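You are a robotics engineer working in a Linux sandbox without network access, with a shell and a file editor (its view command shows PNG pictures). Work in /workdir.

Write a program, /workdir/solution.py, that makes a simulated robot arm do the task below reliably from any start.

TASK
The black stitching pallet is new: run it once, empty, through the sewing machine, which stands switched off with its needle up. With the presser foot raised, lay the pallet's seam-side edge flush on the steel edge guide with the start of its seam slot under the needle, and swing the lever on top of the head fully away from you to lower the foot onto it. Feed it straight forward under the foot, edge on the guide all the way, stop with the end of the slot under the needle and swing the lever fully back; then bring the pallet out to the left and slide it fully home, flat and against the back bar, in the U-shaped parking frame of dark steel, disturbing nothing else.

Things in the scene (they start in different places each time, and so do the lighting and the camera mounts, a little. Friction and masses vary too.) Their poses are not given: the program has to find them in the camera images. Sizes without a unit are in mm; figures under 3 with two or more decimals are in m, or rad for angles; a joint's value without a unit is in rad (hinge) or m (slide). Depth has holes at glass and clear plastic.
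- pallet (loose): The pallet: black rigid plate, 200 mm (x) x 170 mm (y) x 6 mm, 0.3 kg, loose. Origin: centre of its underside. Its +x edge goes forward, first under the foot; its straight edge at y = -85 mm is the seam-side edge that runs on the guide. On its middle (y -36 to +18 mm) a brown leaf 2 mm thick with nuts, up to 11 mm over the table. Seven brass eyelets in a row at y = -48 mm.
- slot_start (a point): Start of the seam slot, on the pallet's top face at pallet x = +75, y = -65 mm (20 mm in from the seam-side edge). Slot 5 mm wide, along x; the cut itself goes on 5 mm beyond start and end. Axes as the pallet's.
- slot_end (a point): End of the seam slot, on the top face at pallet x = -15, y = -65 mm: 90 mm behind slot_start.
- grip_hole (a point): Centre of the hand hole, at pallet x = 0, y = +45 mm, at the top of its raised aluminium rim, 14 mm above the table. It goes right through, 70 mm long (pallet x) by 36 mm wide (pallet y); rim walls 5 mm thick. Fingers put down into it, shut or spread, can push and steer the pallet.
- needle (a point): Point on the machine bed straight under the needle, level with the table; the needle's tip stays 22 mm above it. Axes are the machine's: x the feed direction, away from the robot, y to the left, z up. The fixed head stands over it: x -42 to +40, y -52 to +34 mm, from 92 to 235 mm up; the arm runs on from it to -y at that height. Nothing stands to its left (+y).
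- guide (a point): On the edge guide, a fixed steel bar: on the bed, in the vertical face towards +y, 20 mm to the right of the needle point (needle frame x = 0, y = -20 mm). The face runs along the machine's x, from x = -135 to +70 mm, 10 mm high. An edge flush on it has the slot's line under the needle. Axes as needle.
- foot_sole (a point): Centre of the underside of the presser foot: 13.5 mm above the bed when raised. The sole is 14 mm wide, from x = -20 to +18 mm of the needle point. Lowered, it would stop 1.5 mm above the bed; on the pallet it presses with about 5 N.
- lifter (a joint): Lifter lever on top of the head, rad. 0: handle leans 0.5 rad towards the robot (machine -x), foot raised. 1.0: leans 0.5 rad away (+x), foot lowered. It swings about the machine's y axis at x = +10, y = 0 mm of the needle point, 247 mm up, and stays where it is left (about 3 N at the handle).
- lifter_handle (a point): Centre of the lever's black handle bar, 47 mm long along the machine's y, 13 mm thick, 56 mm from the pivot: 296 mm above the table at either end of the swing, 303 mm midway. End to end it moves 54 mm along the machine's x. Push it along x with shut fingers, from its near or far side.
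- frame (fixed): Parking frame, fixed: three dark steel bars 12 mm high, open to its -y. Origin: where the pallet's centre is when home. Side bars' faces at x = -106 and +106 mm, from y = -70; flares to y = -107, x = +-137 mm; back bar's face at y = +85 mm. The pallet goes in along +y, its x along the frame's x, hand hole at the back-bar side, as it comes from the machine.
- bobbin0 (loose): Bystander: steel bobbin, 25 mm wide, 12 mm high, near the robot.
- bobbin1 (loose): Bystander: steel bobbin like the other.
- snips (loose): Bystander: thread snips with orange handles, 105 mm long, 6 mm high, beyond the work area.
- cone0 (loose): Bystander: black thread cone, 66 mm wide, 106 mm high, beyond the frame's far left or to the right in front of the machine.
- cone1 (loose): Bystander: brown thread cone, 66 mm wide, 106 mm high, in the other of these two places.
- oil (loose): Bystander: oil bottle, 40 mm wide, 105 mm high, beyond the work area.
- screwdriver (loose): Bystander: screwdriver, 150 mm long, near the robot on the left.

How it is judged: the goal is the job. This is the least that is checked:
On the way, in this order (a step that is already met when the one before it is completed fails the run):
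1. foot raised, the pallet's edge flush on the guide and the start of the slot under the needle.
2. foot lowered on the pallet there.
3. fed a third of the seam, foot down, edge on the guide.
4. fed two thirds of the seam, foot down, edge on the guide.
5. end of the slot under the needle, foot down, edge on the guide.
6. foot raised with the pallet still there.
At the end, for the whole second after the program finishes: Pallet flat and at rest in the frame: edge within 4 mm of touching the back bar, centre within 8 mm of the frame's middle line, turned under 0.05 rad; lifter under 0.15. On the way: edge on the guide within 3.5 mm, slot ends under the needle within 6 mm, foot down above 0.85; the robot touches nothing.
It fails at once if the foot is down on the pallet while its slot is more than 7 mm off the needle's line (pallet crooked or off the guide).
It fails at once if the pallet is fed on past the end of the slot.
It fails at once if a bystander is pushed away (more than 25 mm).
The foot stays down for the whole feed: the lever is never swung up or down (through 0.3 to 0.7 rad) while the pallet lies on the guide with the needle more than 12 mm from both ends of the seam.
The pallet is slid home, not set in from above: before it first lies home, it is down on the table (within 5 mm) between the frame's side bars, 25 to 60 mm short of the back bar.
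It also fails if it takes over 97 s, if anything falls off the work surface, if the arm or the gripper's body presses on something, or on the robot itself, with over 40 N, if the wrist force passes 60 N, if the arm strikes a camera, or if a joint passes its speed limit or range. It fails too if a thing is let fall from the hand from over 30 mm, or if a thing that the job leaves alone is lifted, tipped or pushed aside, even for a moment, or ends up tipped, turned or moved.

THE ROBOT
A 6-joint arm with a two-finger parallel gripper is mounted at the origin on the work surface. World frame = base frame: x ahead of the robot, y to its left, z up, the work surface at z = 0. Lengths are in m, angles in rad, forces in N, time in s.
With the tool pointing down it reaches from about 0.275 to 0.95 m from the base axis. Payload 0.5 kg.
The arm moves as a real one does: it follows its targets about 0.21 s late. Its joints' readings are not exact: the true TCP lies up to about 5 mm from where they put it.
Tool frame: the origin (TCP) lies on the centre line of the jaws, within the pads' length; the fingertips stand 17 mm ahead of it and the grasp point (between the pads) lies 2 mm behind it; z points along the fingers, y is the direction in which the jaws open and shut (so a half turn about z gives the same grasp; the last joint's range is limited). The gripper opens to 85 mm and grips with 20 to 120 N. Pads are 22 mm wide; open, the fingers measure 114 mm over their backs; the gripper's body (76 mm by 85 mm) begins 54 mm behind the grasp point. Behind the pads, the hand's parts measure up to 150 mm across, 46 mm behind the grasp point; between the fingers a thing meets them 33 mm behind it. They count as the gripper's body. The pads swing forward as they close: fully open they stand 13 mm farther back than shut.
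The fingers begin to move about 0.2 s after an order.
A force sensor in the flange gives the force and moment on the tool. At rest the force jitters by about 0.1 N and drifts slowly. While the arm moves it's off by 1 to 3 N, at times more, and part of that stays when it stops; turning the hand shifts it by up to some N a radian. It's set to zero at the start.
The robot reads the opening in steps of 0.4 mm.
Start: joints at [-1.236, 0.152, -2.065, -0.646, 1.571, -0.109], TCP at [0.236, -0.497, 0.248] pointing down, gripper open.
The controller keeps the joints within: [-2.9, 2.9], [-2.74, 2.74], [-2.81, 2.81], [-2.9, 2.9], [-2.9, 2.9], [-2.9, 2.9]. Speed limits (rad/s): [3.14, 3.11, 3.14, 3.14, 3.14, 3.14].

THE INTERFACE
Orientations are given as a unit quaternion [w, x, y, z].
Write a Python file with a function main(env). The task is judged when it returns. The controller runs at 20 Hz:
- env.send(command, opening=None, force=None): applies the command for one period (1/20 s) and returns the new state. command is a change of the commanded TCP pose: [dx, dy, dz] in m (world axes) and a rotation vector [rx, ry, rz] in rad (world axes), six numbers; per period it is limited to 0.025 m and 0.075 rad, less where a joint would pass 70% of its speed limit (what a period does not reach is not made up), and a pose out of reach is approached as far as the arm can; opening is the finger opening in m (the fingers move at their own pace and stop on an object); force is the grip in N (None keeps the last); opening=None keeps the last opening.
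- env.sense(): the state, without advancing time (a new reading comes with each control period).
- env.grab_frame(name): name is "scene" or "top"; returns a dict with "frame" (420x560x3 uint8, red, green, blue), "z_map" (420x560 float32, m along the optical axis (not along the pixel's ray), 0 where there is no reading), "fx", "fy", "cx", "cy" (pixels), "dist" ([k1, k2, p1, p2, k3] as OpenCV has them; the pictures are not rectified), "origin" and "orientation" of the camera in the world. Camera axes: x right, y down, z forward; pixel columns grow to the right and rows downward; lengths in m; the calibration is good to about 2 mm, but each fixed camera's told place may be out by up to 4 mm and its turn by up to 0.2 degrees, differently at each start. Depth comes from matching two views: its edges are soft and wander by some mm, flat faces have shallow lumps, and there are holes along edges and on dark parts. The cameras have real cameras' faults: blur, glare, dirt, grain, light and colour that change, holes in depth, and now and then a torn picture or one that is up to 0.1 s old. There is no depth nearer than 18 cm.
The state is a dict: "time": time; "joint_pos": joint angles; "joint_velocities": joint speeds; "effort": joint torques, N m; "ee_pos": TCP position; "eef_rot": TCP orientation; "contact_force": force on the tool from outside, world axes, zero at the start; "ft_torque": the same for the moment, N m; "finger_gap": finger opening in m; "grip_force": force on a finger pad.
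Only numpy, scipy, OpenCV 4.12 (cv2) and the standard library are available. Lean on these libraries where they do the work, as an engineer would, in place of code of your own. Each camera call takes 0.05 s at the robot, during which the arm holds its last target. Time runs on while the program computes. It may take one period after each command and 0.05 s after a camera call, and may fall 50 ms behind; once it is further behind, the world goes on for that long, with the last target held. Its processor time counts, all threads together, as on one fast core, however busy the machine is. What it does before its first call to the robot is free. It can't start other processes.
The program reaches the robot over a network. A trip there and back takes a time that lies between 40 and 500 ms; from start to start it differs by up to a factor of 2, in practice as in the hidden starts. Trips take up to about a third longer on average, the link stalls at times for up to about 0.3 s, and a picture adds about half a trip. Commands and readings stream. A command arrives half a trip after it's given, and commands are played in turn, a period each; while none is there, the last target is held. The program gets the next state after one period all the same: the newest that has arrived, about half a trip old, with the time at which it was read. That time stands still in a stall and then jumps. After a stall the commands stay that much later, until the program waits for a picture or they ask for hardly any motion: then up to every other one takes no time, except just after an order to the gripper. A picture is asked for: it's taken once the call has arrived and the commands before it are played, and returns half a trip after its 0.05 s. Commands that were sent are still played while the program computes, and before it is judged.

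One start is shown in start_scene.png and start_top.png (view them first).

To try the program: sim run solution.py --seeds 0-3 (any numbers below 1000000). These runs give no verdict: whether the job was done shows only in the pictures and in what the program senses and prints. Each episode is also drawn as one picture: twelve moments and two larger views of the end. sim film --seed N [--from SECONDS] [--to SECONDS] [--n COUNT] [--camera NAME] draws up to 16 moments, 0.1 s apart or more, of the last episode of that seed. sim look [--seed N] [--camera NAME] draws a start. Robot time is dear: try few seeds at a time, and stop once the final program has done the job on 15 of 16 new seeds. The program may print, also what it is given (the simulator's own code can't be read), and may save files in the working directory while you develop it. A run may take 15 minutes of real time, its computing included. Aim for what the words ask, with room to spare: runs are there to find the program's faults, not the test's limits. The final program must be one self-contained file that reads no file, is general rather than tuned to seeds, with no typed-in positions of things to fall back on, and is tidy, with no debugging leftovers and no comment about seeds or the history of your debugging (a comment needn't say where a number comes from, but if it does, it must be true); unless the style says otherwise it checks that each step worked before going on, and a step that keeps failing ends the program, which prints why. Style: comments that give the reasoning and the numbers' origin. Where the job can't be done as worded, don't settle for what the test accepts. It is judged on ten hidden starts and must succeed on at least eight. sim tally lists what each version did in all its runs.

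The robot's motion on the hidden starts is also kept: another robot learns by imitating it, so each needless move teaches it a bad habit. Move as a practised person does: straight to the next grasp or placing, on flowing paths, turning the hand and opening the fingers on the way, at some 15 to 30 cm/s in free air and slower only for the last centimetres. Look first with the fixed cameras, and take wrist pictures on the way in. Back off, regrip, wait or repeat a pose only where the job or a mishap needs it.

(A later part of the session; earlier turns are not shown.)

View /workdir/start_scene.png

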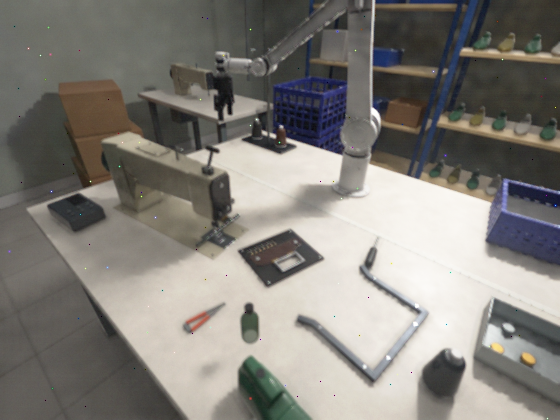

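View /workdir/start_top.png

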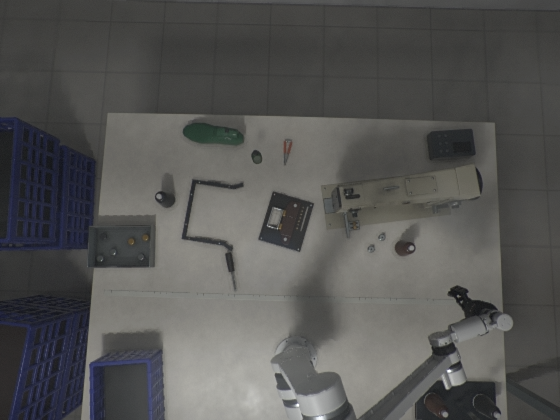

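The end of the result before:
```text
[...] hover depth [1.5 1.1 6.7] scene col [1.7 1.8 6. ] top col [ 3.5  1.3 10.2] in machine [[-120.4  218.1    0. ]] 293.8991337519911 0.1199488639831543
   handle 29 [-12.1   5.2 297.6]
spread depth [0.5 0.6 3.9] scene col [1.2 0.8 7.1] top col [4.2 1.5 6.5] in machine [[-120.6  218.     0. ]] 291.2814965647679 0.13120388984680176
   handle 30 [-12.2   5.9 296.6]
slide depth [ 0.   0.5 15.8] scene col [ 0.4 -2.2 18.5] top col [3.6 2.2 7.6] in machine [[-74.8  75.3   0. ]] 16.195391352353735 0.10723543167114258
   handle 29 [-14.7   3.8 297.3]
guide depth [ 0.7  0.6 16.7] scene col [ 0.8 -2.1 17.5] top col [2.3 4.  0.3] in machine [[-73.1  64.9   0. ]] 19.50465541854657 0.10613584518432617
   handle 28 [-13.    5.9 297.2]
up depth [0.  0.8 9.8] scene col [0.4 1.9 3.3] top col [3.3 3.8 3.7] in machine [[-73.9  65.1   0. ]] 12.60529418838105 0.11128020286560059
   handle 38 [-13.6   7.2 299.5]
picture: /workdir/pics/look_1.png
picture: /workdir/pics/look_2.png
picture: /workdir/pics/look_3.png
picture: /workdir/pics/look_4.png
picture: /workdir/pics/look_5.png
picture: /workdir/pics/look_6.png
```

```bash
cd /workdir; python3 -c "
import cv2,numpy as np
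I=[cv2.imread(f'pics/look_{i}.png') for i in range(1,7)]; print(I[0].shape)
I=[cv2.resize(i,(560,420))[100:320,130:500] for i in I]
I=[cv2.resize(np.clip(i*1.4,0,255).astype(np.uint8),None,fx=2.2,fy=2.2,interpolation=cv2.INTER_CUBIC) for i in I]
cv2.imwrite('pics/r.png',np.vstack([np.hstack(I[i:i+2]) for i in (0,2,4)]))"; sim tally
```

View /workdir/pics/r.png

```text
(420, 560, 3)
version 1, grab.py: 4 runs, on seeds 0-3; peak wrist force 0 N, highest fall 0 mm, largest shift of a thing to be left alone 0 mm
version 2, exp.py: 1 runs, on seeds 0; peak wrist force 60 N, highest fall 0 mm, largest shift of a thing to be left alone 0 mm
The program as it stands hasn't run.
```

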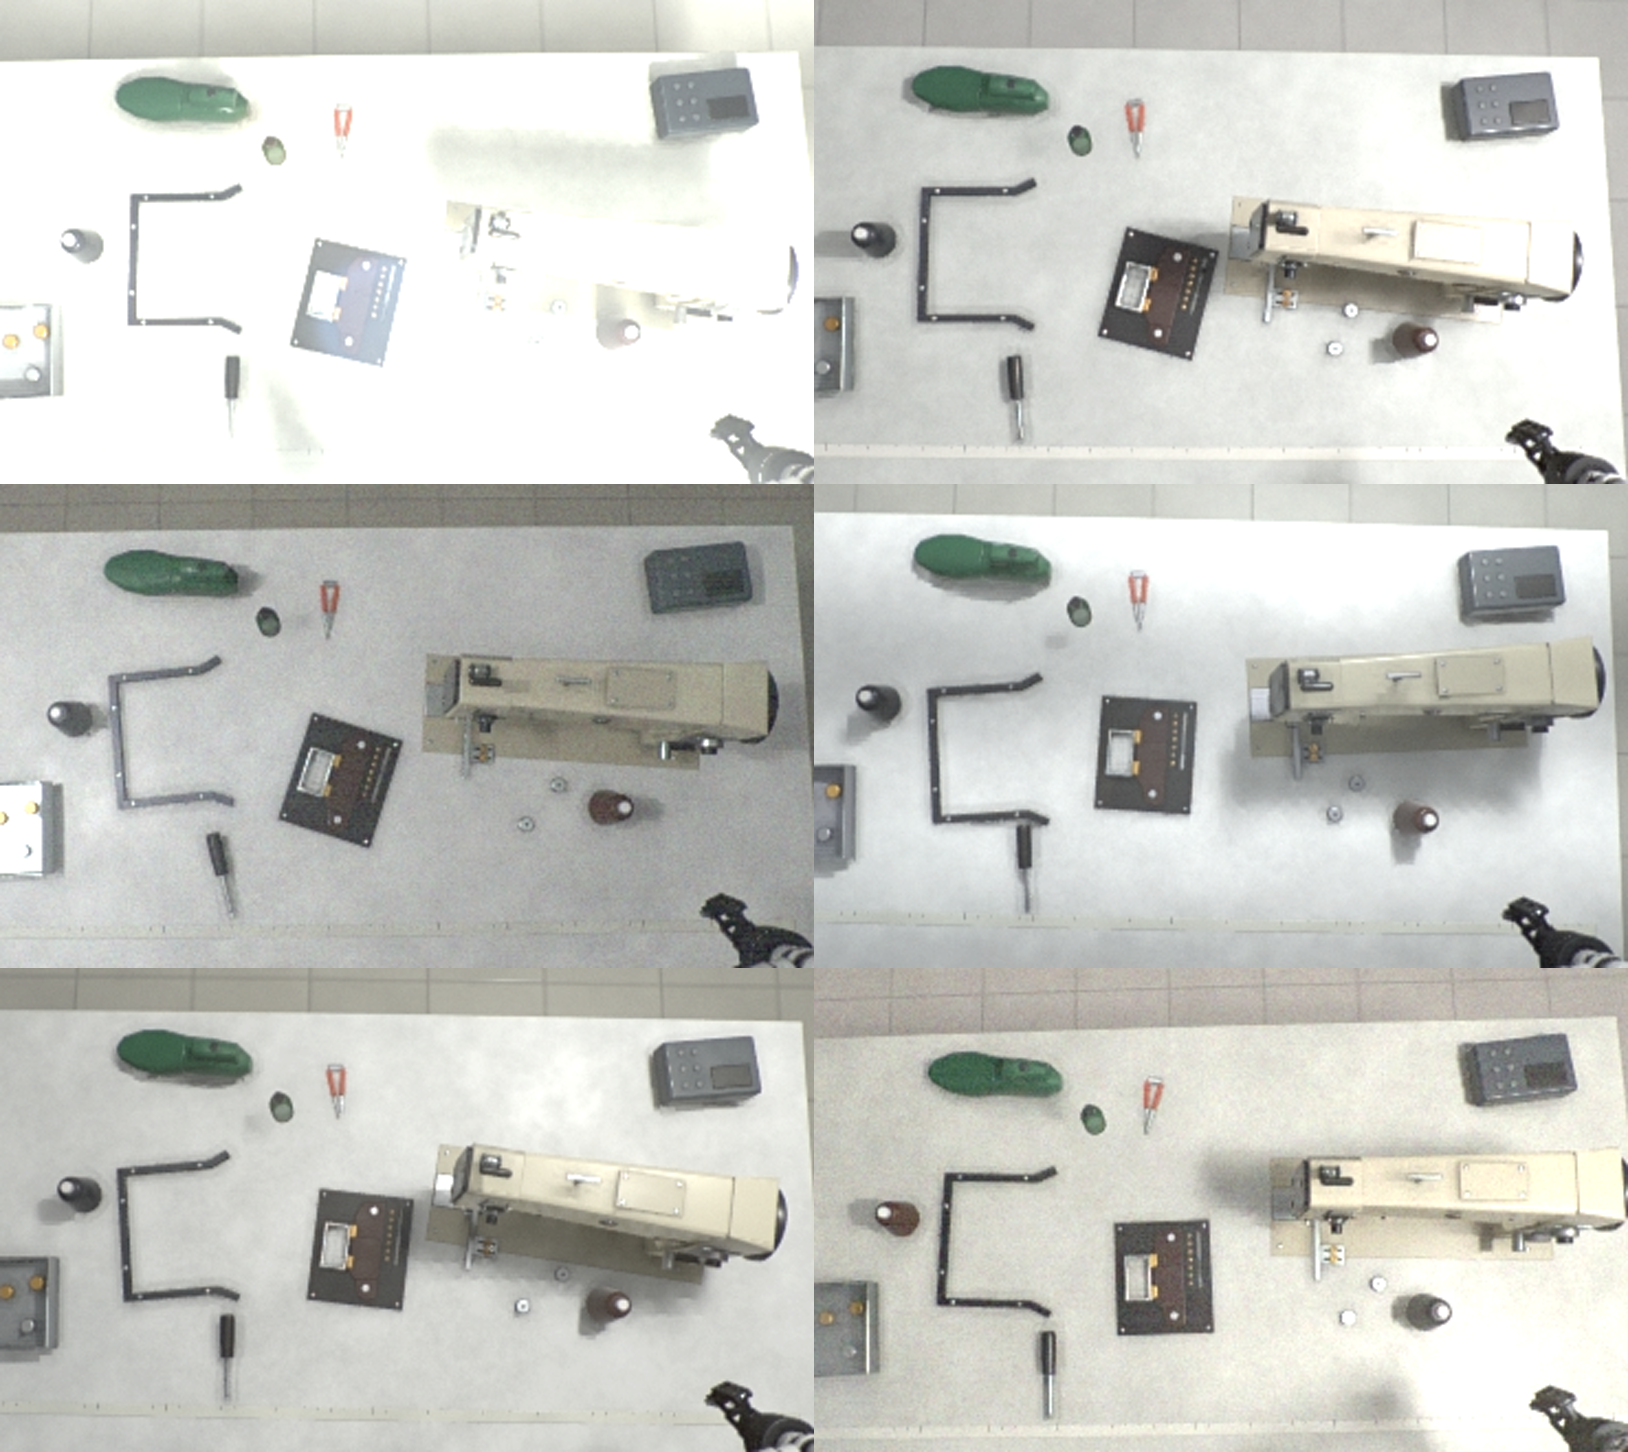

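```bash
cd /workdir; cat > solution.py <<'E'
"""Run the stitching pallet through the sewing machine, then park it in its frame.

Pallet, machine and frame are found in the scene camera's depth map, which does not change
with the lighting.  The pallet is held by spreading the fingers along its hand hole, which
centres it and squares it to the hand.  A picture then tells where it sits on the hand, so
that the camera's and the arm's own offsets drop out of the moves that follow.  Guide, lever
stops and back bar are met by feel.

Units are m, rad, N and s.  A thing's pose is (x, y, yaw) on the table.  The hand always
points down; its pose is (x, y, z, yaw), where yaw is the direction in which the jaws open.
"Given" marks figures from the task's description, "measured" those from trial runs.
"""
from collections import deque

import cv2
import numpy as np
from scipy import ndimage
from scipy.optimize import least_squares
from scipy.spatial.transform import Rotation

MM = 1e-3
PERIOD = 0.05
TRIES = 3


class JobError(Exception):
    """A step failed for good; the message says why."""


# ---------------------------------------------------------------- shapes

def block(x0, x1, y0, y1, height):
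    """A block on the table, from mm to (centre x, centre y, turn, half x, half y, height)."""
    return np.array([(x0 + x1) / 2, (y0 + y1) / 2, 0, (x1 - x0) / 2, (y1 - y0) / 2, height]) * MM


def slanted_bar(x0, y0, x1, y1, width, height):
    """The same for a bar whose centre line joins two points."""
    return np.array([(x0 + x1) / 2 * MM, (y0 + y1) / 2 * MM, np.arctan2(y1 - y0, x1 - x0),
                     np.hypot(x1 - x0, y1 - y0) / 2 * MM, width / 2 * MM, height * MM])


# Given sizes; the leaf's length, the bars' widths and the flares' lines are measured.
PALLET = [
    block(-100, 100, -85, -67.5, 6), block(-100, -20, -67.5, -62.5, 6),    # plate, round the slot
    block(80, 100, -67.5, -62.5, 6), block(-100, 100, -62.5, 27, 6),
    block(-100, -35, 27, 63, 6), block(35, 100, 27, 63, 6),                # and round the hole
    block(-100, 100, 63, 85, 6),
    block(-75, 75, -36, 18, 8),                                            # leaf
    block(-40, 40, 22, 27, 14), block(-40, 40, 63, 68, 14),                # rim
    block(-40, -35, 27, 63, 14), block(35, 40, 27, 63, 14)]
FRAME = [
    block(-118, 118, 85, 97, 12), block(-118, -106, -70, 85, 12), block(106, 118, -70, 85, 12),
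    slanted_bar(-112, -70, -132, -106, 12, 12), slanted_bar(112, -70, 132, -106, 12, 12)]
GUIDE = [block(-135, 70, -32, -20, 10)]

PALLET_HALF = np.array([100, 85]) * MM
HOLE = np.array([0, 45]) * MM
# The pallet's centre in the machine's frame when slot_start (75, -65) or slot_end (-15, -65)
# is under the needle.
SEAM_START = np.array([-75, 65]) * MM
SEAM_END = np.array([15, 65]) * MM

# Head faces are given.  The far side of the machine's arm tapers: x = a + b * y (measured).
HEAD_FAR, HEAD_LEFT = 40 * MM, 34 * MM
ARM_SIDE = (34.5 * MM, -0.031)

# The handle is 56 mm from a pivot at x = 10 mm and leans 0.5 rad either way (given).
PIVOT_X = 10 * MM
HANDLE_THROW = 56 * MM * np.sin(0.5)
# TCP to handle centre while pushing: half the 13 mm bar plus a finger's 13 mm (measured).
PUSH_REACH = 19.5 * MM
# Puts the fingertips (17 mm below the TCP) 10 mm under the handle's centre at the ends of its
# swing, and some 30 mm above the pivot.
LEVER_Z = 303 * MM

# TCP heights at the hole.  The tips meet the 14 mm rim at 31 mm; the arm may be 5 mm out.
ABOVE_RIM_Z = 36 * MM
GRIP_Z = 20 * MM            # tips about 4 mm off the table, 6 mm once spread
CLEAR_Z = 70 * MM           # the hand moves only vertically below this
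ENTRY_GAP = 24 * MM         # leaves 10 mm at each end of the hole
HELD_GAP = 44 * MM          # 70 mm hole less two fingers (measured)
GRIP_FORCE = 20             # the least there is, and ample for a 3 N pallet

FREE_SPEED, SLIDE_SPEED, LEVER_SPEED, FEED_SPEED = 0.28, 0.18, 0.08, 0.05
# Force builds at 3 (sideways) to 16 N/mm (downwards) and an order takes about 0.3 s to act
# (measured), so this speed keeps a contact well under the wrist's 60 N.
TOUCH_SPEED = 0.010
ACCELERATION = 0.5


def turn(angle):
    c, s = np.cos(angle), np.sin(angle)
    return np.array([[c, -s], [s, c]])


def to_world(pose, xy):
    return np.asarray(xy) @ turn(pose[2]).T + pose[:2]


def to_local(pose, xy):
    return (np.asarray(xy) - pose[:2]) @ turn(pose[2])


def axis(pose, x, y):
    """A horizontal direction of a thing's frame, as a world vector."""
    return np.append(turn(pose[2]) @ (x, y), 0.0)


def hand_pose(pose, xy, z):
    """The hand at a point of a thing's frame, jaws along that frame's x."""
    return np.array([*to_world(pose, xy), z, pose[2]])


def shape_height(shape, xy, margin=0.0):
    """Height of a shape over points of its own frame; 0 beside it."""
    height = np.zeros(xy.shape[:-1])
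    for part in shape:
        inside = (np.abs(to_local(part[:3], xy)) <= part[3:5] + margin).all(axis=-1)
        height = np.maximum(height, part[5] * inside)
    return height


def placed(shape, pose):
    """A shape's blocks in world coordinates."""
    return [np.array([*to_world(pose, part[:2]), pose[2] + part[2], *part[3:]]) for part in shape]


# ---------------------------------------------------------------- seeing

class Camera:
    """The scene camera, as a source of world points (one per pixel, NaN in holes)."""

    # The part of the table that is searched: ahead of the robot and within its reach.
    AREA_X, AREA_Y = (0.25, 0.95), (-0.55, 0.65)
    MAX_TURN = 0.7          # the things face the robot; they are sought this far either way

    def __init__(self, env):
        self.env = env
        shot = env.grab_frame("scene")
        self.matrix = np.array([[shot["fx"], 0, shot["cx"]], [0, shot["fy"], shot["cy"]], [0, 0, 1]])
        self.dist = np.asarray(shot["dist"], float)
        self.origin = np.array(shot["origin"], float)
        self.rotation = Rotation.from_quat(shot["orientation"], scalar_first=True).as_matrix()
        rows, cols = shot["z_map"].shape
        pixels = np.dstack(np.meshgrid(np.arange(cols), np.arange(rows))).astype(float)
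        flat = cv2.undistortPoints(pixels.reshape(-1, 1, 2), self.matrix, self.dist)
        self.rays = np.dstack([flat.reshape(rows, cols, 2), np.ones((rows, cols))]) @ self.rotation.T
        self._level(self._points(shot["z_map"]))

    def _points(self, depth):
        return self.origin + self.rays * np.where(depth > 0, depth, np.nan)[..., None]

    def _in_area(self, points):
        x, y = points[..., 0], points[..., 1]
        return (x > self.AREA_X[0]) & (x < self.AREA_X[1]) & (y > self.AREA_Y[0]) & (y < self.AREA_Y[1])

    def _level(self, points):
        """Correct the told height and tilt of the camera so that the table lies at z = 0."""
        points = points[::4, ::4]
        table = points[self._in_area(points) & (np.abs(points[..., 2]) < 20 * MM)]
        terms = np.c_[table[:, :2] - self.origin[:2], np.ones(len(table))]
        slope_x, slope_y, height = least_squares(
            lambda plane: terms @ plane - table[:, 2], np.zeros(3), loss="cauchy", f_scale=1.5 * MM).x
        tilt = Rotation.from_rotvec([-slope_y, slope_x, 0]).as_matrix()
        self.rotation, self.rays = tilt @ self.rotation, self.rays @ tilt.T
        self.origin[2] -= height

    def look(self, shots=1):
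        """World points; the median of three shots is proof against a torn one."""
        return self._points(np.median([self.env.grab_frame("scene")["z_map"] for _ in range(shots)], axis=0))

    def _project(self, points):
        local = (points.reshape(-1, 3) - self.origin) @ self.rotation
        pixels, _ = cv2.projectPoints(local, np.zeros(3), np.zeros(3), self.matrix, self.dist)
        return pixels.reshape(*points.shape[:-1], 2)

    def _render(self, rays, blocks):
        """Height at which each ray first meets a block or the table, softened like the real depth."""
        nearest = -self.origin[2] / rays[..., 2]
        for part in blocks:
            start, heading = to_local(part[:3], self.origin[:2]), rays[..., :2] @ turn(part[2])
            enter, leave = (part[5] - self.origin[2]) / rays[..., 2], nearest
            for i in (0, 1):
                a, b = (-part[3 + i] - start[i]) / heading[..., i], (part[3 + i] - start[i]) / heading[..., i]
                enter, leave = np.maximum(enter, np.minimum(a, b)), np.minimum(leave, np.maximum(a, b))
            nearest = np.where(enter < leave, enter, nearest)
        return cv2.GaussianBlur(self.origin[2] + rays[..., 2] * nearest, (0, 0), 1.0)

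    def fit(self, points, shape, pose, fixtures=()):
        """Refine a low shape's pose until its rendered heights match the seen ones."""
        corners = np.vstack([to_world(part[:3], part[3:5] * [(1, 1), (1, -1), (-1, 1), (-1, -1)])
                             for part in placed(shape, pose)])
        pixels = self._project(np.c_[corners, np.zeros(len(corners))])
        low, high = np.maximum(pixels.min(axis=0) - 8, 0).astype(int), (pixels.max(axis=0) + 8).astype(int)
        window = np.s_[low[1]:high[1], low[0]:high[0]]
        rays, seen = self.rays[window], points[window][..., 2]
        # Whatever stands higher than 20 mm (hand, foot, head) hides the shape: leave it out.
        usable = np.isfinite(seen) & (ndimage.maximum_filter(np.nan_to_num(seen), 5) < 20 * MM)
        if usable.mean() < 0.25:
            raise JobError("the camera's view of the work is blocked")

        def misfit(p):
            return (self._render(rays, placed(shape, p) + list(fixtures)) + p[3] - seen)[usable]

        def slopes(p):
            # Differences over about a pixel: a rendered edge moves in whole pixels.
            columns = [(misfit(p + d) - misfit(p - d)) / (2 * d.sum()) for d in np.diag([MM, MM, 0.01, 0])[:3]]
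            return np.column_stack(columns + [np.ones(usable.sum())])

        return least_squares(misfit, np.append(pose, 0), slopes, loss="soft_l1", f_scale=2 * MM,
                             x_scale=[1, 1, 10, 1], max_nfev=6).x[:3]

    def find(self, points, shape, name):
        """Find a low shape anywhere in the area: match it to a plan view of the heights, then fit."""
        cell, half = 5 * MM, 30
        grid = np.dstack(np.meshgrid(np.arange(*self.AREA_X, cell), np.arange(*self.AREA_Y, cell), indexing="ij"))
        pixels = self._project(np.dstack([grid, np.full(grid.shape[:2], 6 * MM)])).astype(np.float32)
        plan = cv2.remap(points[..., 2].astype(np.float32), pixels, None, cv2.INTER_NEAREST)
        plan[~(np.abs(plan) < 20 * MM)] = 0
        patch = np.dstack(np.meshgrid(*[np.arange(-half, half + 1) * cell] * 2, indexing="ij"))
        matches = []
        for yaw in np.arange(-self.MAX_TURN, self.MAX_TURN, 0.05):
            template = cv2.GaussianBlur(shape_height(shape, patch @ turn(yaw)).astype(np.float32), (0, 0), 0.8)
            _, score, _, (col, row) = cv2.minMaxLoc(cv2.matchTemplate(plan, template, cv2.TM_CCOEFF_NORMED))
            matches.append((score, *grid[row + half, col + half], yaw))
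        score, *pose = max(matches)
        if score < 0.6:     # true matches score 0.8 to 0.9 (measured)
            raise JobError(f"cannot find the {name} (best match {score:.2f})")
        return self.fit(points, shape, np.array(pose))

    def find_machine(self, points):
        """The needle's pose, from the upright faces that the camera sees: the head's left and
        far faces fix the place, the arm's long far side fixes the turn."""
        walls = points[self._in_area(points) & (np.abs(points[..., 2] - 0.17) < 0.04)][:, :2]

        # Start from the straight line, roughly across the feed, that holds the most points.
        lines = []
        for yaw in np.arange(-self.MAX_TURN, self.MAX_TURN, 0.01):
            counts, edges = np.histogram(walls @ turn(yaw)[:, 0], bins=300, range=(0, 1.2))
            counts = counts[1:] + counts[:-1]
            lines.append((counts.max(), edges[counts.argmax() + 1], yaw))
        _, far, yaw = max(lines)
        x, y = (walls @ turn(yaw)).T
        end_face = y[np.abs(x - far + HEAD_FAR) < 25 * MM]
        if len(end_face) < 50:
            raise JobError("cannot find the sewing machine")
        pose = np.append(turn(yaw) @ (far - HEAD_FAR, np.median(end_face) - HEAD_LEFT), yaw)

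        for _ in range(3):
            # The bounds keep clear of the faces' rounded edges and of the column.
            x, y = to_local(pose, walls).T
            far_face = walls[(np.abs(x - HEAD_FAR) < 8 * MM) & (y > -45 * MM) & (y < 15 * MM)]
            left_face = walls[(np.abs(y - HEAD_LEFT) < 8 * MM) & (np.abs(x) < 22 * MM)]
            arm_side = walls[(np.abs(x - HEAD_FAR) < 12 * MM) & (y > -280 * MM) & (y < -70 * MM)]
            if min(len(far_face), len(left_face), len(arm_side)) < 25:
                raise JobError("cannot make out the sewing machine's head")
            pose = least_squares(
                lambda p: np.concatenate([to_local(p, far_face)[:, 0] - HEAD_FAR,
                                          to_local(p, left_face)[:, 1] - HEAD_LEFT,
                                          to_local(p, arm_side) @ (1, -ARM_SIDE[1]) - ARM_SIDE[0]]),
                pose, loss="soft_l1", f_scale=MM).x
        return pose

    def find_bystanders(self, points, pallet, machine, frame):
        """Table points (x, y) covered by anything that is not part of the job."""
        raised = (points[..., 2] > 2.5 * MM) & (points[..., 2] < 0.12) & self._in_area(points)
        # Small specks are lumps in the depth; real things cover more than 25 pixels.
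        labels, _ = ndimage.label(raised)
        xy = points[raised & (np.bincount(labels.ravel())[labels] > 25)][:, :2]
        known = placed(PALLET, pallet) + placed(FRAME, frame) + placed([block(-140, 75, -450, 40, 1)], machine)
        return xy[shape_height(known, xy, margin=20 * MM) == 0]


def handle_side(points, machine):
    """+1 if the lever's handle is seen leaning away, -1 if towards the robot, 0 if not seen."""
    level = points[np.abs(points[..., 2] - 0.298) < 12 * MM]
    x, y = to_local(machine, level[:, :2]).T
    x = x[(np.abs(y) < 30 * MM) & (np.abs(x - PIVOT_X) < 45 * MM)]
    return int(np.sign(np.median(x) - PIVOT_X)) if len(x) >= 8 else 0


# ---------------------------------------------------------------- moving

def rounded_path(start, legs):
    """Poses about 1 mm apart along straight legs (pose, speed, radius), each corner rounded
    over its radius, with the speed allowed at each pose and the distance between poses."""
    scale = np.array([1, 1, 1, 0.2])        # a radian counts as 0.2 m, which also caps the turn rate
    corners = [start * scale] + [pose * scale for pose, _, _ in legs]
    points, limits = [corners[0]], [legs[0][1]]

    def extend(via, end, speed):
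        begin = points[-1]
        count = int((np.linalg.norm(via - begin) + np.linalg.norm(end - via)) / MM)
        t = np.linspace(0, 1, count + 2)[1:, None]
        if np.linalg.norm(end - begin) > 1e-6:
            points.extend((1 - t) ** 2 * begin + 2 * t * (1 - t) * via + t ** 2 * end)
            limits.extend([speed] * len(t))

    for i, (_, speed, radius) in enumerate(legs, start=1):
        corner = corners[i]
        after = corners[min(i + 1, len(legs))]
        room_in, room_out = np.linalg.norm(corner - points[-1]), np.linalg.norm(after - corner)
        radius = min(radius, room_in, room_out)
        entry = corner + (points[-1] - corner) * radius / max(room_in, 1e-9)
        extend((points[-1] + entry) / 2, entry, speed)
        extend(corner, corner + (after - corner) * radius / max(room_out, 1e-9), speed)
    points = np.array(points)
    steps = np.linalg.norm(np.diff(points, axis=0), axis=1)
    limits = np.array(limits)
    if len(steps) > 1:
        # Slow down in bends so that the sideways acceleration stays as gentle as the rest.
        headings = np.diff(points, axis=0) / steps[:, None]
        curvature = np.linalg.norm(np.diff(headings, axis=0), axis=1) / steps[1:]
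        limits[1:-1] = np.minimum(limits[1:-1], np.sqrt(2 * ACCELERATION / (curvature + 1e-9)))
    return points / scale, limits, steps


class Arm:
    """Smooth moves and guarded touches with the hand pointing down."""

    def __init__(self, env):
        self.env = env
        self.state = env.sense()
        self.target = self.pose
        self.forces = deque([self.state["contact_force"]], maxlen=5)
        self.opening = None
        # While the pallet is held: the vertical force read just before it was gripped, and the
        # height correction that keeps it down on the table.
        self.unloaded, self.z_trim = None, 0.0

    @property
    def pose(self):
        jaws = Rotation.from_quat(self.state["eef_rot"], scalar_first=True).apply([0, -1, 0])
        return np.append(self.state["ee_pos"], np.arctan2(jaws[1], jaws[0]))

    @property
    def force(self):
        return np.median(self.forces, axis=0)

    def send(self, pose):
        change = pose - self.target
        if self.unloaded is not None:
            # The arm's height wanders by a mm or two, enough to lift the pallet or to grind it
            # in.  Yield slowly (the loop has 0.3 s of lag) towards 2 N of pressure.
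            step = 0.15 * MM * PERIOD * (self.force[2] - self.unloaded - 2)
            trim = np.clip(self.z_trim + step, -3 * MM, 4 * MM)
            change[2] += trim - self.z_trim
            self.z_trim = trim
        self.state = self.env.send([*change[:3], 0, 0, change[3]], opening=self.opening, force=GRIP_FORCE)
        self.target = np.array(pose)
        self.forces.append(self.state["contact_force"])

    def wait(self, done, timeout):
        for _ in range(round(timeout / PERIOD)):
            if done():
                return True
            self.send(self.target)
        return done()

    def move(self, legs, end_speed=0.0):
        """Flow through legs of (pose, speed, corner radius).  An end speed leads into a touch."""
        poses, speeds, steps = rounded_path(self.target, legs)
        if len(steps) < 2:
            return self.send(poses[-1])
        speeds[0], speeds[-1] = 0.0, end_speed
        for i, step in enumerate(steps):
            speeds[i + 1] = min(speeds[i + 1], np.sqrt(speeds[i] ** 2 + 2 * ACCELERATION * step))
        for i, step in reversed(list(enumerate(steps))):
            speeds[i] = min(speeds[i], np.sqrt(speeds[i + 1] ** 2 + 2 * ACCELERATION * step))
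        times = np.append(0, np.cumsum(2 * steps / (speeds[:-1] + speeds[1:])))
        before = self.force
        for t in np.linspace(0, times[-1], int(np.ceil(times[-1] / PERIOD)) + 1)[1:]:
            self.send(np.array([np.interp(t, times, column) for column in poses.T]))
            if np.linalg.norm(self.state["contact_force"] - before) > 40:
                self.send(self.pose)
                raise JobError("the hand ran into something")

    def touch(self, direction, distance, threshold=5.0):
        """Creep along a direction for at most a distance; True if something pushed back."""
        start, before, heading = self.target, self.force, np.append(direction, 0)
        gone, idle = 0.0, 0
        while idle < 20:
            lead = (self.target - self.pose) @ heading
            if (before - self.state["contact_force"]) @ direction > threshold:
                # The target runs ahead of the arm: take it back at once, or the force keeps growing.
                self.send(self.target - lead * heading)
                return True
            if gone >= distance and lead < 2.5 * MM:
                break
            # Lag and joint friction explain a lead of up to 5.5 mm at this speed (measured).  More
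            # means a stalled link or an arm still catching up: do not run further ahead.
            if gone < distance and lead < 6 * MM:
                gone, idle = min(gone + TOUCH_SPEED * PERIOD, distance), 0
            else:
                idle += 1
            self.send(start + gone * heading)
        return False

    def settle(self, direction):
        """Wait until the arm has caught up with its target along a direction."""
        self.wait(lambda: abs((self.target - self.pose)[:3] @ direction) < MM, 1.0)

    def spread(self):
        """Spread the fingers in the hole; True if they stop on its end walls."""
        unloaded, self.opening = self.force[2], HELD_GAP + 20 * MM
        self.wait(lambda: self.state["grip_force"] > GRIP_FORCE / 2, 1.2)
        if abs(self.state["finger_gap"] - HELD_GAP) > 4 * MM:
            return False
        # Stop at the height reached, so that the rest of the descent does not go into the pallet.
        self.send(np.array([*self.target[:2], self.pose[2] - MM, self.target[3]]))
        self.unloaded = unloaded
        return True

    def release(self):
        self.target[2] += self.z_trim
        self.unloaded, self.z_trim, self.opening = None, 0.0, 0.0
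        if not self.wait(lambda: self.state["finger_gap"] < HELD_GAP - MM, 1.5):
            raise JobError("the fingers do not let go of the pallet")


def at_height(pose, z):
    return np.array([pose[0], pose[1], z, pose[3]])


# ---------------------------------------------------------------- the job

class Job:
    def __init__(self, env):
        self.camera = Camera(env)
        points = self.camera.look(shots=3)
        self.pallet = self.camera.find(points, PALLET, "pallet")
        self.frame = self.camera.find(points, FRAME, "parking frame")
        self.machine = self.camera.find_machine(points)
        self.bystanders = self.camera.find_bystanders(points, self.pallet, self.machine, self.frame)
        self.fixtures = placed(GUIDE, self.machine) + placed(FRAME, self.frame)
        self.arm = Arm(env)
        self.hold = HOLE        # the arm's TCP reading in the frame of the pallet as the camera sees it
        self.lever = -1         # the side to which the handle should lean now

    def run(self):
        hole = hand_pose(self.pallet, HOLE, GRIP_Z)
        # Coming down from 140 mm keeps the fingertips above the 106 mm cones on the way.
        self.grip(hole, [(at_height(hole, 0.14), FREE_SPEED, 0.08)])
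        self.lay_on_guide()
        self.swing_lever(+1)
        self.feed()
        self.swing_lever(-1)
        self.park()

    def report(self, text):
        print(f"{self.arm.state['time']:5.1f} s  {text}")

    def holding(self, pose, centre):
        """The hand pose that puts the pallet's centre at a point of a frame, square to that frame."""
        return hand_pose(pose, centre + self.hold, self.arm.target[2])

    def see_pallet(self, shots=1):
        """Find the held pallet anew, starting from where the hand says it is."""
        points = self.camera.look(shots)
        self.arm.state = self.arm.env.sense()
        x, y, _, yaw = self.arm.pose
        expected = np.append((x, y) - turn(yaw) @ self.hold, yaw)
        self.pallet = self.camera.fit(points, PALLET, expected, self.fixtures)
        # The fingers square the pallet better than the picture can tell its turn.
        hold = to_local(np.append(self.pallet[:2], yaw), (x, y))
        wrong_lever = handle_side(points, self.machine) == -self.lever
        if shots == 1 and (wrong_lever or np.linalg.norm(hold - self.hold) > 3 * MM):
            return self.see_pallet(shots=3)     # a surprise may be a torn picture
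        if wrong_lever:
            raise JobError("the lever is not where it should be")
        self.hold = hold

    def lies_at(self, name, pose, centre, tolerance):
        """Check with the camera that the pallet's centre is at a point of a frame, square to it."""
        self.see_pallet()
        error, skew = to_local(pose, self.pallet[:2]) - centre, self.pallet[2] - pose[2]
        self.report(f"{name}: off by {error[0] / MM:+.1f} mm in x, {error[1] / MM:+.1f} mm in y, {skew:+.3f} rad")
        return (np.abs(error) < tolerance).all() and abs(skew) < 0.035

    def grip(self, hole, approach):
        """Follow the approach legs, put the fingers down into the hand hole and spread them."""
        arm, down = self.arm, np.array([0, 0, -1.0])
        # The 22 mm fingers have 7 mm to spare on each side.  If they land on the rim, the hole
        # lies further than that to one side or the other.
        for sideways in (0, 7 * MM, -7 * MM):
            above = hand_pose(hole[[0, 1, 3]], (0, sideways), ABOVE_RIM_Z)
            arm.opening = ENTRY_GAP
            arm.move(approach + [(above, FREE_SPEED, 0)], end_speed=TOUCH_SPEED)
            arm.touch(down, ABOVE_RIM_Z - GRIP_Z, threshold=4.0)
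            # Halfway between the heights at which the tips meet the rim (31 mm) and the table (17 mm).
            if arm.pose[2] < 24 * MM:
                if arm.spread():
                    return self.see_pallet()
                arm.opening = ENTRY_GAP
            self.report("the fingers missed the hand hole")
            approach = [(at_height(arm.target, ABOVE_RIM_Z + 5 * MM), SLIDE_SPEED, 3 * MM)]
        raise JobError("cannot get the fingers into the hand hole")

    def slide_to_stop(self, name, pose, centre, push, tolerance, approach):
        """Slide the pallet to a point of a frame, the last of the way along that frame's y
        (push = +1 or -1) until its edge meets a bar."""
        arm, inward = self.arm, axis(pose, 0, push)
        for _ in range(TRIES):
            # The camera places the pallet to about 2 mm; feel for the bar from 4 mm short.
            short = self.holding(pose, centre - (0, push * 4 * MM))
            arm.move(approach + [(short, SLIDE_SPEED / 2, 0)], end_speed=TOUCH_SPEED)
            touched = arm.touch(inward, 14 * MM)
            if self.lies_at(name, pose, centre, tolerance) and touched:
                return
            approach = [(self.holding(pose, centre - (0, push * 8 * MM)), SLIDE_SPEED / 2, 2 * MM)]
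        raise JobError(f"cannot bring the pallet to its place ({name})")

    def lay_on_guide(self):
        # Square up 30 mm out, so that the edge and not a corner meets the guide.
        squared = self.holding(self.machine, SEAM_START + (0, 30 * MM))
        self.slide_to_stop("seam start", self.machine, SEAM_START, -1, 3 * MM, [(squared, SLIDE_SPEED, 20 * MM)])

    def swing_lever(self, side):
        """Leave the pallet, push the handle to its far (+1) or near (-1) stop, and take hold again."""
        arm, machine = self.arm, self.machine
        hole = at_height(arm.pose, GRIP_Z)
        hole[3] = machine[2]
        arm.release()

        def over_head(x, y=0.0):
            # The spread fingers centred the pallet, so hold[0] is the arm's offset from the camera in x.
            return hand_pose(machine, (x + self.hold[0], y), LEVER_Z)

        behind = PIVOT_X - side * (HANDLE_THROW + PUSH_REACH + 20 * MM)
        stop = PIVOT_X + side * (HANDLE_THROW - PUSH_REACH)
        push = axis(machine, side, 0)
        # Rise beside the head.  With a 95 mm bend the tips are 35 mm above it before they cross its edge.
        beside, bend = SEAM_START[1] + HOLE[1], 95 * MM
        arm.move([(at_height(arm.target, CLEAR_Z), FREE_SPEED, 25 * MM),
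                  (over_head(behind, beside), FREE_SPEED, bend),
                  (over_head(behind), FREE_SPEED, 15 * MM),
                  (over_head(stop - side * 3 * MM), LEVER_SPEED, 0)], end_speed=TOUCH_SPEED)
        touched = arm.touch(push, 16 * MM)
        beyond = (arm.pose - over_head(stop))[:3] @ push
        self.report(f"lever {'away' if side > 0 else 'back'}: stop met {beyond / MM:+.1f} mm from where expected")
        if not touched or beyond < -6 * MM:
            arm.move([(over_head(behind), LEVER_SPEED, 0)])
            raise JobError("the lever did not swing to its stop")
        self.lever = side
        self.grip(hole, [(over_head(stop - side * 15 * MM), FREE_SPEED, 10 * MM),
                         (at_height(hole, LEVER_Z), FREE_SPEED, bend)])

    def feed(self):
        arm, forward = self.arm, axis(self.machine, 1, 0)
        # Aiming 1.5 mm into the guide holds the edge on it with about 5 N.
        lean = np.array([0, -1.5 * MM])
        arm.move([(self.holding(self.machine, SEAM_START + lean + (8 * MM, 0)), FEED_SPEED, 4 * MM),
                  (self.holding(self.machine, SEAM_END + lean), FEED_SPEED, 0)])
        for _ in range(TRIES):
            arm.settle(forward)
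            if self.lies_at("seam end", self.machine, SEAM_END, 3 * MM):
                return
            short = SEAM_END + lean - to_local(self.machine, self.pallet[:2])
            arm.move([(arm.target + np.append(axis(self.machine, *short), 0), TOUCH_SPEED, 0)])
        raise JobError("cannot stop with the end of the slot under the needle")

    def clearance(self, legs):
        """The least distance from the pallet to a bystander while the hand follows these legs."""
        gaps = [np.inf]
        for x, y, _, yaw in rounded_path(self.arm.target, legs)[0][::15]:
            offsets = np.abs(to_local(np.array([x, y, yaw]), self.bystanders) + self.hold) - PALLET_HALF
            gaps.append(np.linalg.norm(np.maximum(offsets, 0), axis=1).min(initial=np.inf))
        return min(gaps)

    def park(self):
        arm = self.arm
        # Lined up with its leading edge (85 mm) 15 mm outside the flares (107 mm).
        mouth = self.holding(self.frame, np.array([0, -207 * MM]))
        # Leave the guide before turning, or a corner would dig into it.
        off_guide = arm.target + np.append(axis(self.machine, -8 * MM, 25 * MM), 0)

        def route(bow):
            middle = (off_guide + mouth) / 2 + np.append(axis(self.machine, bow, 0), 0)
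            return [(off_guide, SLIDE_SPEED, 20 * MM), (middle, SLIDE_SPEED, 60 * MM), (mouth, SLIDE_SPEED, 35 * MM)]

        # The straightest route with 35 mm to spare (the snips' thin points do not show in the
        # depth), or else the one with most room.
        routes = [route(bow * MM) for bow in (0, -15, -30, -45, 15, 30)]
        legs = max(routes, key=lambda legs: min(self.clearance(legs), 35 * MM))
        if self.clearance(legs) < 5 * MM:
            raise JobError("a bystander blocks the way to the parking frame")
        inside = (self.holding(self.frame, np.array([0, -30 * MM])), SLIDE_SPEED, 0)
        self.slide_to_stop("parked", self.frame, np.zeros(2), +1, np.array([6, 3]) * MM, legs + [inside])
        arm.release()
        arm.move([(at_height(arm.target, CLEAR_Z + 20 * MM), FREE_SPEED, 0)])
        arm.wait(lambda: arm.pose[2] > CLEAR_Z, 1.0)


def main(env):
    try:
        Job(env).run()
    except JobError as error:
        print(f"Stopped: {error}.")
    else:
        print("Done: the pallet has been through the machine and is parked.")
E
cat > off.py <<'E'
import pickle,glob,time,numpy as np,solution as S,cv2
np.set_printoptions(precision=4,suppress=True)
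class Env:
    def __init__(s,fr): s.fr=fr;s.i=0
    def grab_frame(s,n): s.i+=1; return s.fr[s.i%len(s.fr)]
    def sense(s): return dict(ee_pos=np.array([.236,-.497,.248]),eef_rot=np.array([0,.8454,-.5341,0]),contact_force=np.zeros(3),time=0)
ims=[]
for p in sorted(glob.glob("data/g*")):
    e=Env([f for n,f in pickle.load(open(p,'rb')) if n=="scene"]); t=time.process_time(); j=S.Job(e)
    print(j.pallet,j.frame,j.machine,j.arm.pose,len(j.bystanders),time.process_time()-t)
    j.arm.target=S.hand_pose(j.machine,S.SEAM_END+S.HOLE,.02)
    def sl(name,pose,c,push,tol,legs):
        t=time.process_time();print('clear',j.clearance(legs),time.process_time()-t); im=np.full((600,900,3),255,np.uint8); px=lambda p:(int((.5-p[1])*900),int((.95-p[0])*900))
        for b in j.bystanders: cv2.circle(im,px(b),1,(0,0,255))
        for q in j.fixtures: cv2.polylines(im,[np.array([px(c) for c in S.to_world(q[:3],q[3:5]*[(1,1),(1,-1),(-1,-1),(-1,1)])])],True,(0,0,0))
        for x,y,_,a in S.rounded_path(j.arm.target,legs)[0][::25]:
            cv2.polylines(im,[np.array([px(c) for c in S.to_world(np.array([x,y,a]),S.PALLET_HALF*[(1,1),(1,-1),(-1,-1),(-1,1)]-S.HOLE)])],True,(255,150,0))
        ims.append(im); raise StopIteration
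    j.slide_to_stop=sl
    try: j.park()
    except StopIteration: pass
cv2.imwrite("pics/r.png",np.vstack([np.hstack(ims[:2]),np.hstack(ims[2:4])]))
E
python3 off.py
```

View /workdir/pics/r.png

```text
[ 0.4841  0.0339 -0.2169] [0.5547 0.3309 0.0088] [ 0.5753 -0.1869  0.033 ] [ 0.236  -0.497   0.248   0.4439] 9195 0.9095273530000001
clear 0.03649019590954669 0.014926165999999963
[ 0.4838  0.0214 -0.0188] [0.5635 0.3511 0.1433] [ 0.6098 -0.1836 -0.0824] [ 0.236  -0.497   0.248   0.4439] 9240 0.7233543069999997
Traceback (most recent call last):
  File "/workdir/off.py", line 20, in <module>
    try: j.park()
         ~~~~~~^^
  File "/workdir/solution.py", line 587, in park
    raise JobError("a bystander blocks the way to the parking frame")
solution.JobError: a bystander blocks the way to the parking frame
```

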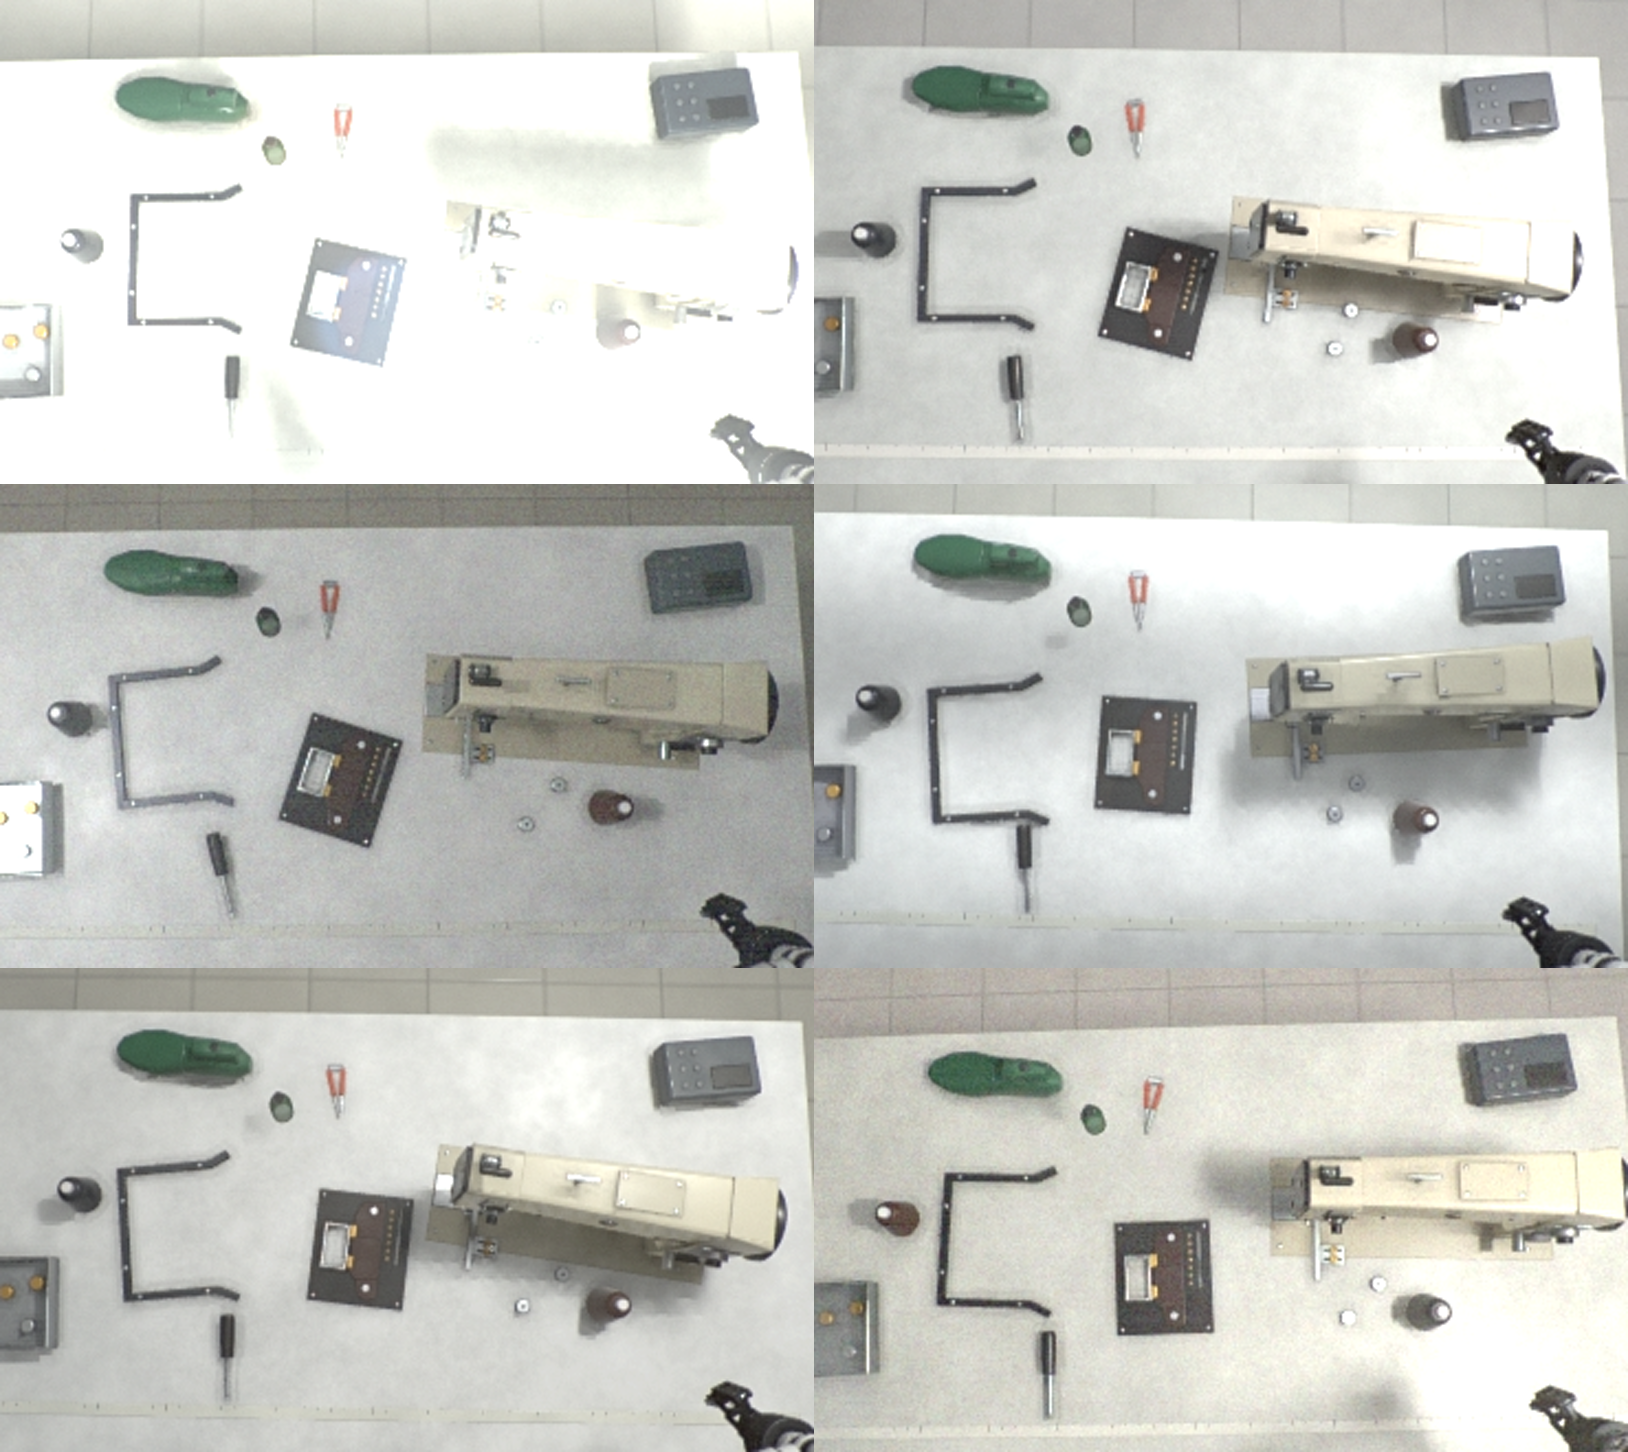

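```bash
cd /workdir; sed -i 's/^import pickle,glob,time,numpy as np,solution as S,cv2/import pickle,glob,time,numpy as np,cv2,types\nS=types.ModuleType("S"); exec(open("solution.py").read().replace("if self.clearance(legs) < 5 * MM","if False"),S.__dict__)/' off.py; python3 off.py; wc solution.py
```

View /workdir/pics/r.png

```text
[ 0.4841  0.0339 -0.2169] [0.5547 0.3309 0.0088] [ 0.5753 -0.1869  0.033 ] [ 0.236  -0.497   0.248   0.4439] 9195 0.882549437
clear 0.03649019590954669 0.014845852000000104
[ 0.4838  0.0214 -0.0188] [0.5635 0.3511 0.1433] [ 0.6098 -0.1836 -0.0824] [ 0.236  -0.497   0.248   0.4439] 9240 0.9762219459999999
clear 0.0 0.01612964299999975
[ 0.4957  0.0317 -0.06  ] [0.5436 0.3265 0.0109] [ 0.6001 -0.1531  0.1511] [ 0.236  -0.497   0.248   0.4439] 9086 0.8698770580000001
clear 0.04225866579129835 0.018242386999999916
[0.5212 0.0462 0.1403] [ 0.5442  0.3524 -0.1512] [ 0.6073 -0.1875 -0.1487] [ 0.236  -0.497   0.248   0.4439] 9083 0.6658981429999997
clear 0.035711914681497925 0.015689615999999518
  601  3983 30655 solution.py
```

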